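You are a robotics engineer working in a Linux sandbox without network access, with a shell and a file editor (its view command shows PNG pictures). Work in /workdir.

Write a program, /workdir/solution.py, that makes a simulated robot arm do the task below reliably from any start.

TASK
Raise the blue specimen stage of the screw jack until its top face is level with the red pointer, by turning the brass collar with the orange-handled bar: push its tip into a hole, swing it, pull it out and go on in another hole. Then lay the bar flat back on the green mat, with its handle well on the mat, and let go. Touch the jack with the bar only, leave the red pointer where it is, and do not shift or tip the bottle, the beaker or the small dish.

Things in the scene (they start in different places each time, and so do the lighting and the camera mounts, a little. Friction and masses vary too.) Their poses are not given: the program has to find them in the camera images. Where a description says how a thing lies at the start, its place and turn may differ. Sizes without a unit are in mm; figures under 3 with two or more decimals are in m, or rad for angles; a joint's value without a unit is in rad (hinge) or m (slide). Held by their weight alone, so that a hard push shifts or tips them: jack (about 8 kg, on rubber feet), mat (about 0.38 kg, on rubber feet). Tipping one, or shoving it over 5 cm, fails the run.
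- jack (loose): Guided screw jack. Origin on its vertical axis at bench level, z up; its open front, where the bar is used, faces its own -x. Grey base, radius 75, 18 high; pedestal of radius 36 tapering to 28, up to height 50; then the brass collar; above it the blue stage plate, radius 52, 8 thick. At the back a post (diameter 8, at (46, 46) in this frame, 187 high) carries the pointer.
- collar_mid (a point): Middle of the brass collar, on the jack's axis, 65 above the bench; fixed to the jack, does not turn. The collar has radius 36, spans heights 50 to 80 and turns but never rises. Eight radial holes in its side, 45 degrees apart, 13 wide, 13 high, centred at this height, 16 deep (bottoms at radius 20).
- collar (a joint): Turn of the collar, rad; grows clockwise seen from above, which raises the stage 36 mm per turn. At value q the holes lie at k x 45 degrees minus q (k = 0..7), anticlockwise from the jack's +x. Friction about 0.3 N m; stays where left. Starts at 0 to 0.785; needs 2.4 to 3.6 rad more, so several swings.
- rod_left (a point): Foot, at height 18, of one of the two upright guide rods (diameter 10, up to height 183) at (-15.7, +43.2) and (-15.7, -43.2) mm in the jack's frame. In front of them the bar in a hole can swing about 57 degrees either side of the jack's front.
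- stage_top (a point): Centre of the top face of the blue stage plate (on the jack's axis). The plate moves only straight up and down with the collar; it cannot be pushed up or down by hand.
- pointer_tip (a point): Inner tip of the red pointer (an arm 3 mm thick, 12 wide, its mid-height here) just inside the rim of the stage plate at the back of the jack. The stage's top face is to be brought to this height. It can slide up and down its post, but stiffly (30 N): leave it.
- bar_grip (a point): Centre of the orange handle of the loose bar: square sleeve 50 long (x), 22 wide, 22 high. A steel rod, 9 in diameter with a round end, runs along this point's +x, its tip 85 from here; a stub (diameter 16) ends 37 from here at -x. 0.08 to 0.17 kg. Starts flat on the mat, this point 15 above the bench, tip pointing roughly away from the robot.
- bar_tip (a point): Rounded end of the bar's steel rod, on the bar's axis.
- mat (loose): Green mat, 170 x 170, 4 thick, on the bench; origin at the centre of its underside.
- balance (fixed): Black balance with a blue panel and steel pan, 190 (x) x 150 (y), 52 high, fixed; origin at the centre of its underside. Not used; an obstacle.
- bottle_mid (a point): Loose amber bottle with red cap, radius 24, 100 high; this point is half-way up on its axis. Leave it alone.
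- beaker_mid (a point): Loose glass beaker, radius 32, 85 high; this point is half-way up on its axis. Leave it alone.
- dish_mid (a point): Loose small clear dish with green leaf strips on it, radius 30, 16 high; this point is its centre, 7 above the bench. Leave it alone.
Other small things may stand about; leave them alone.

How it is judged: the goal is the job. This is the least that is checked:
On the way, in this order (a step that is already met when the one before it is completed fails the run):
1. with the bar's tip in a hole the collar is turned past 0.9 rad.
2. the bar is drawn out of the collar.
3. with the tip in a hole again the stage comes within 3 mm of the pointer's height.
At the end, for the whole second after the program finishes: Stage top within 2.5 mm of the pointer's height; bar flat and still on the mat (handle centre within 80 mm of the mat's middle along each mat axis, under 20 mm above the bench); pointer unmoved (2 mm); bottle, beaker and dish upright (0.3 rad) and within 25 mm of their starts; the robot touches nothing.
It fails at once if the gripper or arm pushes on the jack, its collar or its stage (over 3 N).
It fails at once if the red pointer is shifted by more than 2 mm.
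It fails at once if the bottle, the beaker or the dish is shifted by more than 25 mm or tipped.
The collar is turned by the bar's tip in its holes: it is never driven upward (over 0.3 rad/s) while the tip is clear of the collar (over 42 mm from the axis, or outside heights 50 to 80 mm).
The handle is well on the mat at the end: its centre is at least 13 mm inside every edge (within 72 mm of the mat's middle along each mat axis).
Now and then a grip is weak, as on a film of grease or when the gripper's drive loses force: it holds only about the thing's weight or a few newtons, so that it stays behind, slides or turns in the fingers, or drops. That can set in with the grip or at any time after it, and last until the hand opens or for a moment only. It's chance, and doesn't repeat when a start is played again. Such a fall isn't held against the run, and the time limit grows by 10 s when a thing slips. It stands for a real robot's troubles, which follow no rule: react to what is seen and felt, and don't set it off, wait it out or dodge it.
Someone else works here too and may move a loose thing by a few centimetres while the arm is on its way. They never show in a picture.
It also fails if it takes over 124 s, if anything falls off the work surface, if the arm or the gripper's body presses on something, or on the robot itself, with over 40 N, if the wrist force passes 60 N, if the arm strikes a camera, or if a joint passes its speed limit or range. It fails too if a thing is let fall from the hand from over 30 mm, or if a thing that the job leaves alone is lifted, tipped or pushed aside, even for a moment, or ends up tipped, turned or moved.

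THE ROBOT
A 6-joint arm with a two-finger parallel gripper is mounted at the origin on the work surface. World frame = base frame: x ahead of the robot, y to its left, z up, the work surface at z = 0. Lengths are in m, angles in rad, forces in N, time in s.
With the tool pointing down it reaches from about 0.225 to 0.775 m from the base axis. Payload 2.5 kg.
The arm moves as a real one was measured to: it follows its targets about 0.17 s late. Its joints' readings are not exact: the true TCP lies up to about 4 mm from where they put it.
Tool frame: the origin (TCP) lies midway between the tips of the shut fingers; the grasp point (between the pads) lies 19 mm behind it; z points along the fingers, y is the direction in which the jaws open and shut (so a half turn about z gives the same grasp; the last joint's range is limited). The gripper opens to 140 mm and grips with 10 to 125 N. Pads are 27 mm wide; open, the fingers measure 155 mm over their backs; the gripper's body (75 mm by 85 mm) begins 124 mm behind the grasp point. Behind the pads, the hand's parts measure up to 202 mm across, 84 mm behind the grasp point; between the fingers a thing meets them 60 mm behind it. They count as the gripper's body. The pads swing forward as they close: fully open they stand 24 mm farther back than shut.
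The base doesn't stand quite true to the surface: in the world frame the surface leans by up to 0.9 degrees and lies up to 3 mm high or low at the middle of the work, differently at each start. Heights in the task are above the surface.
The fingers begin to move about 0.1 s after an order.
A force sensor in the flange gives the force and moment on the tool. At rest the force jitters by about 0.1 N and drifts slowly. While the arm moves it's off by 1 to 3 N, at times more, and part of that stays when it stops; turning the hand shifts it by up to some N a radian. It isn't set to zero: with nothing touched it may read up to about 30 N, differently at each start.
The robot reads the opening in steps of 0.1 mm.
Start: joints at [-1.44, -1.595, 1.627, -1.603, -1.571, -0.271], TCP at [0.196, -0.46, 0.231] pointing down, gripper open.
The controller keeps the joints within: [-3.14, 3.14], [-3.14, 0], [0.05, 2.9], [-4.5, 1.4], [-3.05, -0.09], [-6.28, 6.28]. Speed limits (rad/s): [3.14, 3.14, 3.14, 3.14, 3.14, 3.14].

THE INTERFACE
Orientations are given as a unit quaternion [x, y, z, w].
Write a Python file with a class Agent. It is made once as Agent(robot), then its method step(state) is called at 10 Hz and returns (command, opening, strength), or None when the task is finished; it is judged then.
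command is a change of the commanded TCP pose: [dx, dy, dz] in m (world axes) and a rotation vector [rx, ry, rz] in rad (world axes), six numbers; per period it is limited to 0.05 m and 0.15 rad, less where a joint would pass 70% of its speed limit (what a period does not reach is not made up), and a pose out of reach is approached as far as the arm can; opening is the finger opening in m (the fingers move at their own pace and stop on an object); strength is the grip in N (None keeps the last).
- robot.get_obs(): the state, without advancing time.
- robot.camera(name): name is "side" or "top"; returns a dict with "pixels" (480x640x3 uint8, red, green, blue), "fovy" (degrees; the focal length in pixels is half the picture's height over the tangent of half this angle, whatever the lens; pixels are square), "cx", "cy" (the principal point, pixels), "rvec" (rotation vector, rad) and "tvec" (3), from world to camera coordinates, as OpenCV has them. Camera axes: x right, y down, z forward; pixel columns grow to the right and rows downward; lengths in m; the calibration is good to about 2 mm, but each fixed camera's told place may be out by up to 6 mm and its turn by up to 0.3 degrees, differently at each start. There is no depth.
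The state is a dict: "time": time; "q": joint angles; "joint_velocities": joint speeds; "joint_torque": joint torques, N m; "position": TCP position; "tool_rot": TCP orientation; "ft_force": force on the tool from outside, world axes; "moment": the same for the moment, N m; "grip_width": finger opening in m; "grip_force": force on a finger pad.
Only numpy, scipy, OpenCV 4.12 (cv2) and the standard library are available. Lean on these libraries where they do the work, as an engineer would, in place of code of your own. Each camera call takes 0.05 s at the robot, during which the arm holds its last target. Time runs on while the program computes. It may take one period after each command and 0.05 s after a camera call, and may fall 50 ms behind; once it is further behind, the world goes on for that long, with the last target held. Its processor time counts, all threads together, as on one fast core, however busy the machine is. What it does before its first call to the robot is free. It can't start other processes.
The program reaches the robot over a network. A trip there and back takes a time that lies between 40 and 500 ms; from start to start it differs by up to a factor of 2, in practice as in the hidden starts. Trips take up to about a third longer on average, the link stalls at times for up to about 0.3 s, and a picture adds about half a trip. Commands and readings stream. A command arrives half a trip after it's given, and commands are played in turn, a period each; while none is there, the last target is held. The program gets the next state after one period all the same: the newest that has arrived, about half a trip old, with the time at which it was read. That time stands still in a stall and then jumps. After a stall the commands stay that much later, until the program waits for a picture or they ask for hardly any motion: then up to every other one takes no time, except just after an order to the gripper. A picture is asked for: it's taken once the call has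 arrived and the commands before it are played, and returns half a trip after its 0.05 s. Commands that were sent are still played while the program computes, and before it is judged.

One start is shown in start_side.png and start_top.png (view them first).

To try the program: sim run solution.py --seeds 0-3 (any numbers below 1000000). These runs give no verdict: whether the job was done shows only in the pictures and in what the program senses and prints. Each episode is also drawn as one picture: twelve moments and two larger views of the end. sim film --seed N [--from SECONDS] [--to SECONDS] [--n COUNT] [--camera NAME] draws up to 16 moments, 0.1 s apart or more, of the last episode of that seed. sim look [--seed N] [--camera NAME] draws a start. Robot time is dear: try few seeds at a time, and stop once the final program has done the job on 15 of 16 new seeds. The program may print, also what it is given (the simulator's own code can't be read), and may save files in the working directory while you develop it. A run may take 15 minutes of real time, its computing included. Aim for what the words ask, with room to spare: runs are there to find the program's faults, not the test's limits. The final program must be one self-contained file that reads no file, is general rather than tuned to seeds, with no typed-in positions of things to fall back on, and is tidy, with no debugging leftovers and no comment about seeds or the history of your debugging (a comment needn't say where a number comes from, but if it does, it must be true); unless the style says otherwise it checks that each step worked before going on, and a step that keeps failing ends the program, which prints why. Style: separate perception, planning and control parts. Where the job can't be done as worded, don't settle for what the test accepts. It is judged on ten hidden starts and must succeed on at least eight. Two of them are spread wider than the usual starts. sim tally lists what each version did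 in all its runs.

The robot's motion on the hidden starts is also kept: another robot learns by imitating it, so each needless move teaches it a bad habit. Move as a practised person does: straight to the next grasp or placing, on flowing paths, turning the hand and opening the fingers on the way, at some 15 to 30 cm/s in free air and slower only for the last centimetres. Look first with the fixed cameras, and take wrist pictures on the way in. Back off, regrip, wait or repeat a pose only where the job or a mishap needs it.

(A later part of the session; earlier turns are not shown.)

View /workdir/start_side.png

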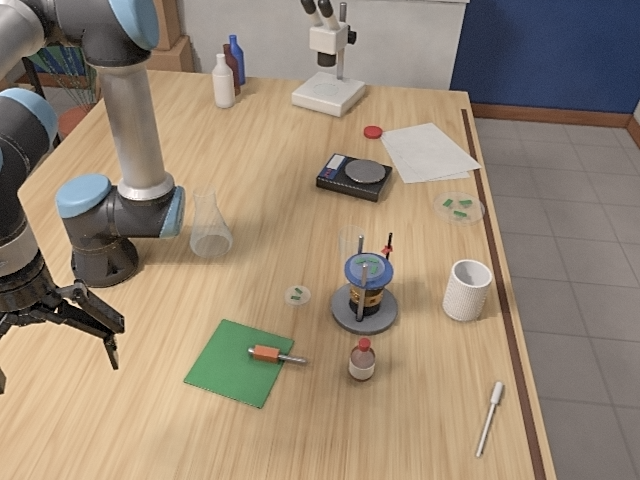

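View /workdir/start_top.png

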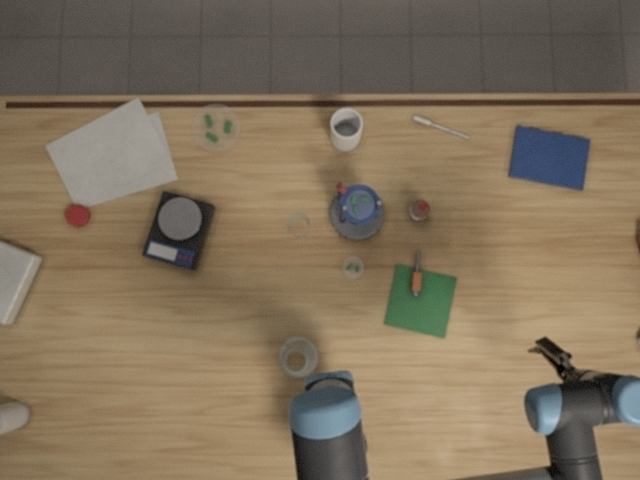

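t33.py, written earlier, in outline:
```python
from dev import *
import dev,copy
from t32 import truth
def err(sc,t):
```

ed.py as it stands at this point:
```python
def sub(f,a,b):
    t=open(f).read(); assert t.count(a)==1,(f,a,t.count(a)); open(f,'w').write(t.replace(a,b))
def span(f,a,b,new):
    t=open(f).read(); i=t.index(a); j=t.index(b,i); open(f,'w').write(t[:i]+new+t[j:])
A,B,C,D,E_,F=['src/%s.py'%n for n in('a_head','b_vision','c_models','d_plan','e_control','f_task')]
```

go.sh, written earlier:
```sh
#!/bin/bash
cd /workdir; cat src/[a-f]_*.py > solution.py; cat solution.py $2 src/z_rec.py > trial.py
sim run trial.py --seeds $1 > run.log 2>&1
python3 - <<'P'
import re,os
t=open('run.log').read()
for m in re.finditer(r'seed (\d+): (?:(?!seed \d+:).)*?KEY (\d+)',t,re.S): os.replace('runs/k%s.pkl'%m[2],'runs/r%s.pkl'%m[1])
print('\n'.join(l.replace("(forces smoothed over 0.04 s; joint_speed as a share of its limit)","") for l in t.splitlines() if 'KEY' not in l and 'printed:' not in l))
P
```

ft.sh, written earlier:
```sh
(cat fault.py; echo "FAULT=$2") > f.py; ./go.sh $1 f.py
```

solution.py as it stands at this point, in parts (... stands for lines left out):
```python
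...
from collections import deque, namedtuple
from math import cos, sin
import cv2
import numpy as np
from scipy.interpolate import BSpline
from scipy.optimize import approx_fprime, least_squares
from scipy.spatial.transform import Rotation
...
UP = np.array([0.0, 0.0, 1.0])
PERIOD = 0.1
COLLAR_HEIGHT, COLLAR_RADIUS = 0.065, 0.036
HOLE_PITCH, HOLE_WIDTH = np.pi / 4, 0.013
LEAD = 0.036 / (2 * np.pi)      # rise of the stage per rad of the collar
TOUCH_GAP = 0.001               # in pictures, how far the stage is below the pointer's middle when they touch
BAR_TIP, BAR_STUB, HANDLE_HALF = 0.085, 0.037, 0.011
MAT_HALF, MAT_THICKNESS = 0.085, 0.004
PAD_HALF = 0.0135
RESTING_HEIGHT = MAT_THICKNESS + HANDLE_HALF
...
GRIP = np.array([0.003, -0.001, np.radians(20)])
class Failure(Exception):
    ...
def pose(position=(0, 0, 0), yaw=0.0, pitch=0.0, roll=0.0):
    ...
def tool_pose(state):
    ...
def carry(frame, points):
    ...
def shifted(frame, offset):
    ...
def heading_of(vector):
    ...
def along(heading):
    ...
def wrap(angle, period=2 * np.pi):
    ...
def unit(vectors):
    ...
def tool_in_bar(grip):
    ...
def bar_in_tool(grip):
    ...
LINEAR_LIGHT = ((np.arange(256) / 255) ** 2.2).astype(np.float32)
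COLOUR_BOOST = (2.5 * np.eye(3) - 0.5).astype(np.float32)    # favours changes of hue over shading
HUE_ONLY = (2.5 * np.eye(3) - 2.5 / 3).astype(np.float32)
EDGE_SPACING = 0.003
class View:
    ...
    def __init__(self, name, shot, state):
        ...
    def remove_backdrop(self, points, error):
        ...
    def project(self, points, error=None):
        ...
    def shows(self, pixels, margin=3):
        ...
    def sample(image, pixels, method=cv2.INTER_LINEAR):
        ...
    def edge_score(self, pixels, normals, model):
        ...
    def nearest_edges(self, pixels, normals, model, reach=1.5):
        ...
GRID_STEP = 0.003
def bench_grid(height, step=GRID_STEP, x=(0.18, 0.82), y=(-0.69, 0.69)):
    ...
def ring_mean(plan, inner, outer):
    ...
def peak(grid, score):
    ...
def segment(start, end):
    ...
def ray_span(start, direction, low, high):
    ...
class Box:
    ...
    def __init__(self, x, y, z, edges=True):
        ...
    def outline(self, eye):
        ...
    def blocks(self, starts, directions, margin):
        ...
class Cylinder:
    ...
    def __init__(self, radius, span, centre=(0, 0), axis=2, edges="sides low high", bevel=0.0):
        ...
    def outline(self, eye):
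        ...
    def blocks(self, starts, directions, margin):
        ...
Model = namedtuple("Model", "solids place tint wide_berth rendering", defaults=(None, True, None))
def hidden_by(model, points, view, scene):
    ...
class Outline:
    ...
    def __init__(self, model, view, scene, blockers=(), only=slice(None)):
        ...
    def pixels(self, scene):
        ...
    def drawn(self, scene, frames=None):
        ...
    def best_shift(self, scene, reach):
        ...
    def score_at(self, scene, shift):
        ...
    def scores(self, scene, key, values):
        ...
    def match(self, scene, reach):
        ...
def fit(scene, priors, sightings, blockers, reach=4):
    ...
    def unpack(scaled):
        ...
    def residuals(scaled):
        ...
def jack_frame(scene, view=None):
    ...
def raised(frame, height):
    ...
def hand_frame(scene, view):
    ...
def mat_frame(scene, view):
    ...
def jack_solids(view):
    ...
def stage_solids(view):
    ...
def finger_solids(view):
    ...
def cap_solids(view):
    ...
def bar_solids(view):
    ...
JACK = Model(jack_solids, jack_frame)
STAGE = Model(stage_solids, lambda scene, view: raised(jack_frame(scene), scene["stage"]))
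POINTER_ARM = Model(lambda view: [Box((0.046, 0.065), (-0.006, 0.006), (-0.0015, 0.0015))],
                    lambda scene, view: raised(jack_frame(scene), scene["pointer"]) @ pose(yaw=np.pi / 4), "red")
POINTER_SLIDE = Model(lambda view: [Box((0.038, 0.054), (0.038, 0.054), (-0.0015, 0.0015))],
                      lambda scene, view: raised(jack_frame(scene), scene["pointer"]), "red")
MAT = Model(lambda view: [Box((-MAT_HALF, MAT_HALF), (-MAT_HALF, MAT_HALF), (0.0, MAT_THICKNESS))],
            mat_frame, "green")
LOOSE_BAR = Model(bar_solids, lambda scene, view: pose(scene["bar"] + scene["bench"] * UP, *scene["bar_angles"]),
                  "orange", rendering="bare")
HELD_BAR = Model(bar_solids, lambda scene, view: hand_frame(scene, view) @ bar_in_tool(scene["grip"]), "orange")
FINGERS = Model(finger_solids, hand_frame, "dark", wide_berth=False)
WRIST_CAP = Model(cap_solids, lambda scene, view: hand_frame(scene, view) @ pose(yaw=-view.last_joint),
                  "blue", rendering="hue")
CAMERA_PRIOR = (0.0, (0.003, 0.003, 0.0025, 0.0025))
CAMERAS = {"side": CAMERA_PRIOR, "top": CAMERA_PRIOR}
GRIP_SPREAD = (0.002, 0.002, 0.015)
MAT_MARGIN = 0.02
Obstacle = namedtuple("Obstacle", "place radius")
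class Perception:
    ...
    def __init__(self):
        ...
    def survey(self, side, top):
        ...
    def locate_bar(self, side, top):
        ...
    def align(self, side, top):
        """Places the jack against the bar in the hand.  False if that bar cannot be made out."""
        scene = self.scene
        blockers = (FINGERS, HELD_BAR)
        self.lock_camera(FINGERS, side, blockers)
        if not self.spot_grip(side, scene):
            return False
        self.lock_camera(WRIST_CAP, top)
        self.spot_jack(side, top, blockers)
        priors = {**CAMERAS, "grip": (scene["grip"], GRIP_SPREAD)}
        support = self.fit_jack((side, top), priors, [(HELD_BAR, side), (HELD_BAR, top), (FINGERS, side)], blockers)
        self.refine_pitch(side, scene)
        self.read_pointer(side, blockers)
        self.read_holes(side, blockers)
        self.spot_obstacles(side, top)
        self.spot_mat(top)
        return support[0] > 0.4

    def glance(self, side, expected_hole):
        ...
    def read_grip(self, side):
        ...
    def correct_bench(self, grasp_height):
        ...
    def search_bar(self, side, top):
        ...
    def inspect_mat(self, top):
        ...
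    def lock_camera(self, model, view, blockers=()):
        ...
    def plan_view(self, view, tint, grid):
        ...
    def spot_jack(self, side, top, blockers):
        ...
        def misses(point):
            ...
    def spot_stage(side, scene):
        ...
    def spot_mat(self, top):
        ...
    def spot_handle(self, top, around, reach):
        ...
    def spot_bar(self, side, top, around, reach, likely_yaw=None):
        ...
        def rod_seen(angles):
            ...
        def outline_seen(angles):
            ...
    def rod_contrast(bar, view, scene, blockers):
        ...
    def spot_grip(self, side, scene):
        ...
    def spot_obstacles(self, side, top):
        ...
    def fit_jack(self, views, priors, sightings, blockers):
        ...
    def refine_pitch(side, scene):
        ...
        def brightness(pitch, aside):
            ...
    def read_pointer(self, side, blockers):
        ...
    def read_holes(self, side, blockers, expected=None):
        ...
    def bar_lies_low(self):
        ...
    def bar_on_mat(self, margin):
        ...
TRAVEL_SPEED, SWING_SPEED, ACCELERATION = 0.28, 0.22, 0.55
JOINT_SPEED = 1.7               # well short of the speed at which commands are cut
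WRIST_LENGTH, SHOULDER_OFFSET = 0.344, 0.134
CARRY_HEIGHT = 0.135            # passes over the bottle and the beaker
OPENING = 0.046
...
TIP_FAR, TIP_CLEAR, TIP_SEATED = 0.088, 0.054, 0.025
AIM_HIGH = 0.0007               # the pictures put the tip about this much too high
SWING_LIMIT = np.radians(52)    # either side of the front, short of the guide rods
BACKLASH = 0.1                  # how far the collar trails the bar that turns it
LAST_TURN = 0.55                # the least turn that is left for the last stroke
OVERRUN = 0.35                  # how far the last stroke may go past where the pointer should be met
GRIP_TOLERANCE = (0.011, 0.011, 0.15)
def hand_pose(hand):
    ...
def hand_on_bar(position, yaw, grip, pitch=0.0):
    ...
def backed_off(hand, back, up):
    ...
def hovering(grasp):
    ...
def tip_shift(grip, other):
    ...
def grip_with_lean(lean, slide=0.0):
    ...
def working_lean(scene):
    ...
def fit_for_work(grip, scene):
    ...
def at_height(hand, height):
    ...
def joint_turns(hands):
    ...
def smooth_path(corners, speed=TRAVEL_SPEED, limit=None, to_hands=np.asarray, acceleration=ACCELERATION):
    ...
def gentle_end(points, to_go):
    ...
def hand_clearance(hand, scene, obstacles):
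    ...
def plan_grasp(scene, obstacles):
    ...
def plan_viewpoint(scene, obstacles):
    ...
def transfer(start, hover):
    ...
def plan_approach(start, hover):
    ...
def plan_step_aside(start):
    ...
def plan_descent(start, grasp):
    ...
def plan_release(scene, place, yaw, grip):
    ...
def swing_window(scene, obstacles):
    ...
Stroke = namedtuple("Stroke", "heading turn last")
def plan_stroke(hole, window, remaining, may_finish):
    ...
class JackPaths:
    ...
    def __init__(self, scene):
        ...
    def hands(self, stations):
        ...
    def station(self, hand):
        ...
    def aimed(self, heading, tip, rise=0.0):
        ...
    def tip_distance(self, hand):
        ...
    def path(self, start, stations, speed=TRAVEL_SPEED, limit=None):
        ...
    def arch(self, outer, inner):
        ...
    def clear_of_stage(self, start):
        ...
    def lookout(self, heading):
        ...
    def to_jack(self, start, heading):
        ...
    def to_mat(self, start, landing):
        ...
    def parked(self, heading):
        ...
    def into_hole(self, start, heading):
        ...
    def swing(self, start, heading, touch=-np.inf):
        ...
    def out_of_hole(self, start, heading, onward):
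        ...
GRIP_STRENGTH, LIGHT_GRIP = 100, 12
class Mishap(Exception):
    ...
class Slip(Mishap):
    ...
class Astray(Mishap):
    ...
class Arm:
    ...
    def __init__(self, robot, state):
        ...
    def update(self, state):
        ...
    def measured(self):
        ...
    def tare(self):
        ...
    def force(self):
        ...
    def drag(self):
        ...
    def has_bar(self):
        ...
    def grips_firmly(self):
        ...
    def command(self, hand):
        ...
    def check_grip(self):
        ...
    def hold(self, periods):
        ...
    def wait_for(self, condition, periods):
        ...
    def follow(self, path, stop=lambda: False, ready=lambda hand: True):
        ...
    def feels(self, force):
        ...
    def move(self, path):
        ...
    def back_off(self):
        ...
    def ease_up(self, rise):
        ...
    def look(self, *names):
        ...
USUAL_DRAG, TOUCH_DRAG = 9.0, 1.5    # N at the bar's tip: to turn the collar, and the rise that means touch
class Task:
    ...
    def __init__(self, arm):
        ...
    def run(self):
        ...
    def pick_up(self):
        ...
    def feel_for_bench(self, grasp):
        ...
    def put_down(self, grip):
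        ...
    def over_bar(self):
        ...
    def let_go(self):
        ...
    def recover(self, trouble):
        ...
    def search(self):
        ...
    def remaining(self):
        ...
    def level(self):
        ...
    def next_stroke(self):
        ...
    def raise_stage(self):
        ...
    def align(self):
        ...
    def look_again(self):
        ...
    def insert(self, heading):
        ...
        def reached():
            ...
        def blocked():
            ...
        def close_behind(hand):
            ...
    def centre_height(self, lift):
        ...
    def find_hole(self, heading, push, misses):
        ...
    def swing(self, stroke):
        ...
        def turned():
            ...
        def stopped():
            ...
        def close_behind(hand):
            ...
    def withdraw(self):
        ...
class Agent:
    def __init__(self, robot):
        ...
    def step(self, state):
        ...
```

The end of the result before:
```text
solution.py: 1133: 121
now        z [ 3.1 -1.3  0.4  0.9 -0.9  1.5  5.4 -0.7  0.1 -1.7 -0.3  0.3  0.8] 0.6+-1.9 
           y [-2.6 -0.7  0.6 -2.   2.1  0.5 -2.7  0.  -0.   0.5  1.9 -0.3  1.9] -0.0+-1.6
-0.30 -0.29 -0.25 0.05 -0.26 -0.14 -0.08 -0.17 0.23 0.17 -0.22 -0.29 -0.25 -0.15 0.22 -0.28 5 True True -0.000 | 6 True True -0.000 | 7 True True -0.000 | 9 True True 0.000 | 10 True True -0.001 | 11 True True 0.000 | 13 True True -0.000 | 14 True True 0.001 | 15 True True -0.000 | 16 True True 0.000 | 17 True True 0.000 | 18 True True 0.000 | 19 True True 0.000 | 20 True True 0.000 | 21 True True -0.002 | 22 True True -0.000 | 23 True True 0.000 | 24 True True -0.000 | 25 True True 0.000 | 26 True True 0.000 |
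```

```bash
cd /workdir && sed -n 1133p solution.py; cat > t39.py <<'E'
from t33 import *
fj=Perception.fit_jack
def mkf(extra,cam=None):
    def f(s,views,priors,sight,bl):
        if sight:
            sight=sight+[(m,views[1]) for m in extra]
            if cam: priors={**priors,**cam}
        return fj(s,views,priors,sight,bl)
    Perception.fit_jack=f
mkf([]);ev('base')
mkf([WRIST_CAP]);ev('cap')
mkf([FINGERS]);ev('fing')
mkf([FINGERS,WRIST_CAP]);ev('both')
mkf([],{'top':(0.,(.005,.005,.004,.004))});ev('loose')
mkf([WRIST_CAP],{'top':(0.,(.005,.005,.004,.004))});ev('loosecap')
E
python3 t39.py
```

```text
        if start[2] < 0.055 or abs(self.station(start)[0] - self.front) > SWING_LIMIT or self.tip_distance(start) > 0.11:
base       z [ 3.1 -1.3  0.4  0.9 -0.9  1.5  5.4 -0.7  0.1 -1.7 -0.3  0.3  0.8] 0.6+-1.9 
           y [-2.6 -0.7  0.6 -2.   2.1  0.5 -2.7  0.  -0.   0.5  1.9 -0.3  1.9] -0.0+-1.6
cap        z [ 3.1 -1.6  0.2  1.  -1.1  1.6  4.2 -0.8 -0.1  0.2 -0.2  1.7  0.5] 0.7+-1.6 
           y [-2.6 -0.3  0.6 -1.8  2.4  0.5 -1.6  0.1  0.1 -1.3  1.9 -1.2  2.1] -0.1+-1.5
fing       z [ 2.9 -1.1  0.9  1.1 -0.6  1.6  4.8 -1.   0.1 -1.7 -0.2  0.3  1.2] 0.6+-1.7 
           y [-2.2 -0.6  0.3 -1.8  1.8  0.5 -2.1  0.2  0.   0.5  1.9 -0.3  1.7] 0.0+-1.3
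both       z [ 2.9 -1.3  0.8  1.  -0.7  1.9  5.2 -1.  -0.   0.2 -0.2  1.7  1.1] 0.9+-1.7 
           y [-2.3 -0.3  0.3 -1.8  2.   0.3 -2.5  0.4  0.1 -1.3  1.9 -1.2  1.7] -0.2+-1.5
loose      z [ 3.  -1.7  0.3  0.9 -0.8  1.7  4.9 -0.3 -0.  -1.6 -0.1  0.2  0.7] 0.5+-1.7 
           y [-2.5 -0.3  0.6 -2.   2.   0.5 -2.3 -0.1  0.1  0.6  2.  -0.1  1.8] 0.0+-1.5
loosecap   z [ 3.  -1.2  0.3  0.7 -0.7  1.7  3.9 -0.6 -0.1 -1.3 -0.3  0.7  0.7] 0.5+-1.5 
           y [-2.3 -0.7  0.5 -1.4  2.   0.4 -1.3 -0.   0.   0.3  1.9 -0.5  1.7] 0.1+-1.3
```

```bash
cd /workdir && python3 - <<'E'
from ed import *
sub(D,'''        if start[2] < 0.055 or abs(self.station(start)[0] - self.front) > SWING_LIMIT or self.tip_distance(start) > 0.11:
''','''        at_front = abs(self.station(start)[0] - self.front) < SWING_LIMIT and self.tip_distance(start) < 0.11
        if start[2] < 0.055 or not at_front:
''')
sub(C,'''        priors = {**CAMERAS, "grip": (scene["grip"], GRIP_SPREAD)}
        support = self.fit_jack((side, top), priors, [(HELD_BAR, side), (HELD_BAR, top), (FINGERS, side)], blockers)''','''        priors = {**CAMERAS, "top": (0.0, (0.005, 0.005, 0.004, 0.004)), "grip": (scene["grip"], GRIP_SPREAD)}
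        hand = [(HELD_BAR, side), (HELD_BAR, top), (FINGERS, side), (WRIST_CAP, top)]
        support = self.fit_jack((side, top), priors, hand, blockers)''')
E
cat > x1.py <<'E'

working_lean=lambda scene: 0.4*GRIP[2]
_al=Task.align
def _a2(s):
    yield from _al(s)
    if not hasattr(s,'once'): s.once=1; s.scene['grip']=s.scene['grip']+(0,.007,0)
Task.align=_a2
E
./go.sh 12 x1.py; bash ft.sh 27 "('put_down/move',9,'open',3)"; bash ft.sh 28 "('insert',22,'open',30)"
```

```text
seed 12: ran (47.43 s, 1.27 s of it while the program computed)
  peaks : {'wrist_N': 45.88, 'joint_speed': 0.51}
    locate True True bench 0.0031 [0.5358 0.4345 0.015 ] [ 0.0029 -0.0007 -0.    ] -0.63
    align True [ 0.0073 -0.0029  0.2191] [0.4885 0.1239 0.0626] rem 3.06 ['bottle', 'beaker']
    blocked [-12.8   0.2   2.3]
    blocked [-9.5 -0.   2.2]
    glance 0.1 [ 0.0114 -0.0024  0.0963] rem 1.75 exp 1.78 hole 0.015
    align True [ 0.0076 -0.0056  0.2766] [0.4886 0.1246 0.0614] rem 1.78 ['bottle', 'beaker']
    glance 0.2 [ 0.0065 -0.0052  0.2433] rem 0.42 exp 0.55 hole 0.004
    glance 0.1 [ 0.0083 -0.0055  0.2523] rem 0.02 exp -0.08 hole -0.018
    inspect_mat True [0.5192 0.4377 0.015 ] [-0.3716  0.      0.    ] [-0.0103  0.0072]
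seed 12 drawn, picture: /workdir/pics/film_48_12.png
1 run
seed 27: ran (60.77 s, 2.11 s of it while the program computed)
  peaks : {'wrist_N': 17.63, 'joint_speed': 0.5}
    locate True True bench 0.0070 [0.5747 0.2542 0.015 ] [-0.0027  0.0128  0.    ] 0.24
    align True [ 0.0003 -0.0007  0.4153] [ 0.6688 -0.0736  0.0682] rem 2.62 ['bottle', 'beaker']
    glance 0.1 None rem 0.97 exp 0.98 hole 0.045
    align True [-0.0002 -0.0001  0.4132] [ 0.669  -0.0728  0.0676] rem 1.01 ['bottle', 'beaker']
    glance 0.0 [-0.0026 -0.003   0.3946] rem 0.05 exp -0.04 hole 0.065
    FAULT 32.1583 ('put_down/move', 9, 'open', 3)
    32.6 s: the bar has left the fingers
    inspect_mat False [0.5747 0.2542 0.015 ] [ 0.2423 -0.      0.    ] [ 0.0316 -0.0031]
    33.7 s: the bar is not well on the mat
    search_bar True [0.5258 0.1199 0.0081] [-0.3204  0.      0.    ] [-0.0171 -0.1373]
    locate True False bench 0.0074 [0.5273 0.1232 0.0029] [ 0.0015  0.0032 -0.0051] -0.35
    45.4 s: the grip has gone weak
    locate True False bench 0.0074 [0.5185 0.134  0.0049] [-0.0089  0.0108  0.0019] -0.33
    inspect_mat True [0.5291 0.2719 0.015 ] [-0.3217  0.      0.    ] [-0.0105  0.0081]
seed 27 drawn, picture: /workdir/pics/film_49_27.png
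1 run
seed 28: ran (60.43 s, 1.77 s of it while the program computed)
  peaks : {'wrist_N': 53.94, 'joint_speed': 0.52}
    locate True True bench 0.0035 [0.4422 0.4029 0.015 ] [-0.0018  0.0049 -0.    ] 0.53
    align True [ 0.001  -0.002   0.4078] [0.5733 0.072  0.0661] rem 3.20 ['bottle', 'beaker']
    FAULT 15.0667 ('insert', 22, 'open', 30)
    15.6 s: the grip has gone weak
    search_bar True [0.4609 0.0215 0.009 ] [0.3174 0.     0.    ] [ 0.0174 -0.4266]
    locate True False bench 0.0051 [0.4613 0.0209 0.0101] [ 0.0004 -0.0006  0.0011] 0.3
    align True [-0.0001 -0.0061  0.3362] [0.5732 0.0722 0.066 ] rem 3.19 ['bottle', 'beaker']
    glance 0.1 [ 0.0012 -0.005   0.2589] rem 1.69 exp 1.76 hole -0.017
    glance 0.1 [ 0.0003 -0.0063  0.2752] rem 0.52 exp 0.55 hole -0.004
    glance 0.1 [-0.0009 -0.0068  0.3283] rem 0.01 exp 0.02 hole -0.003
    inspect_mat True [0.4254 0.4565 0.015 ] [-0.2876  0.      0.    ] [-0.0164  0.0055]
seed 28 drawn, picture: /workdir/pics/film_50_28.png
1 run
```

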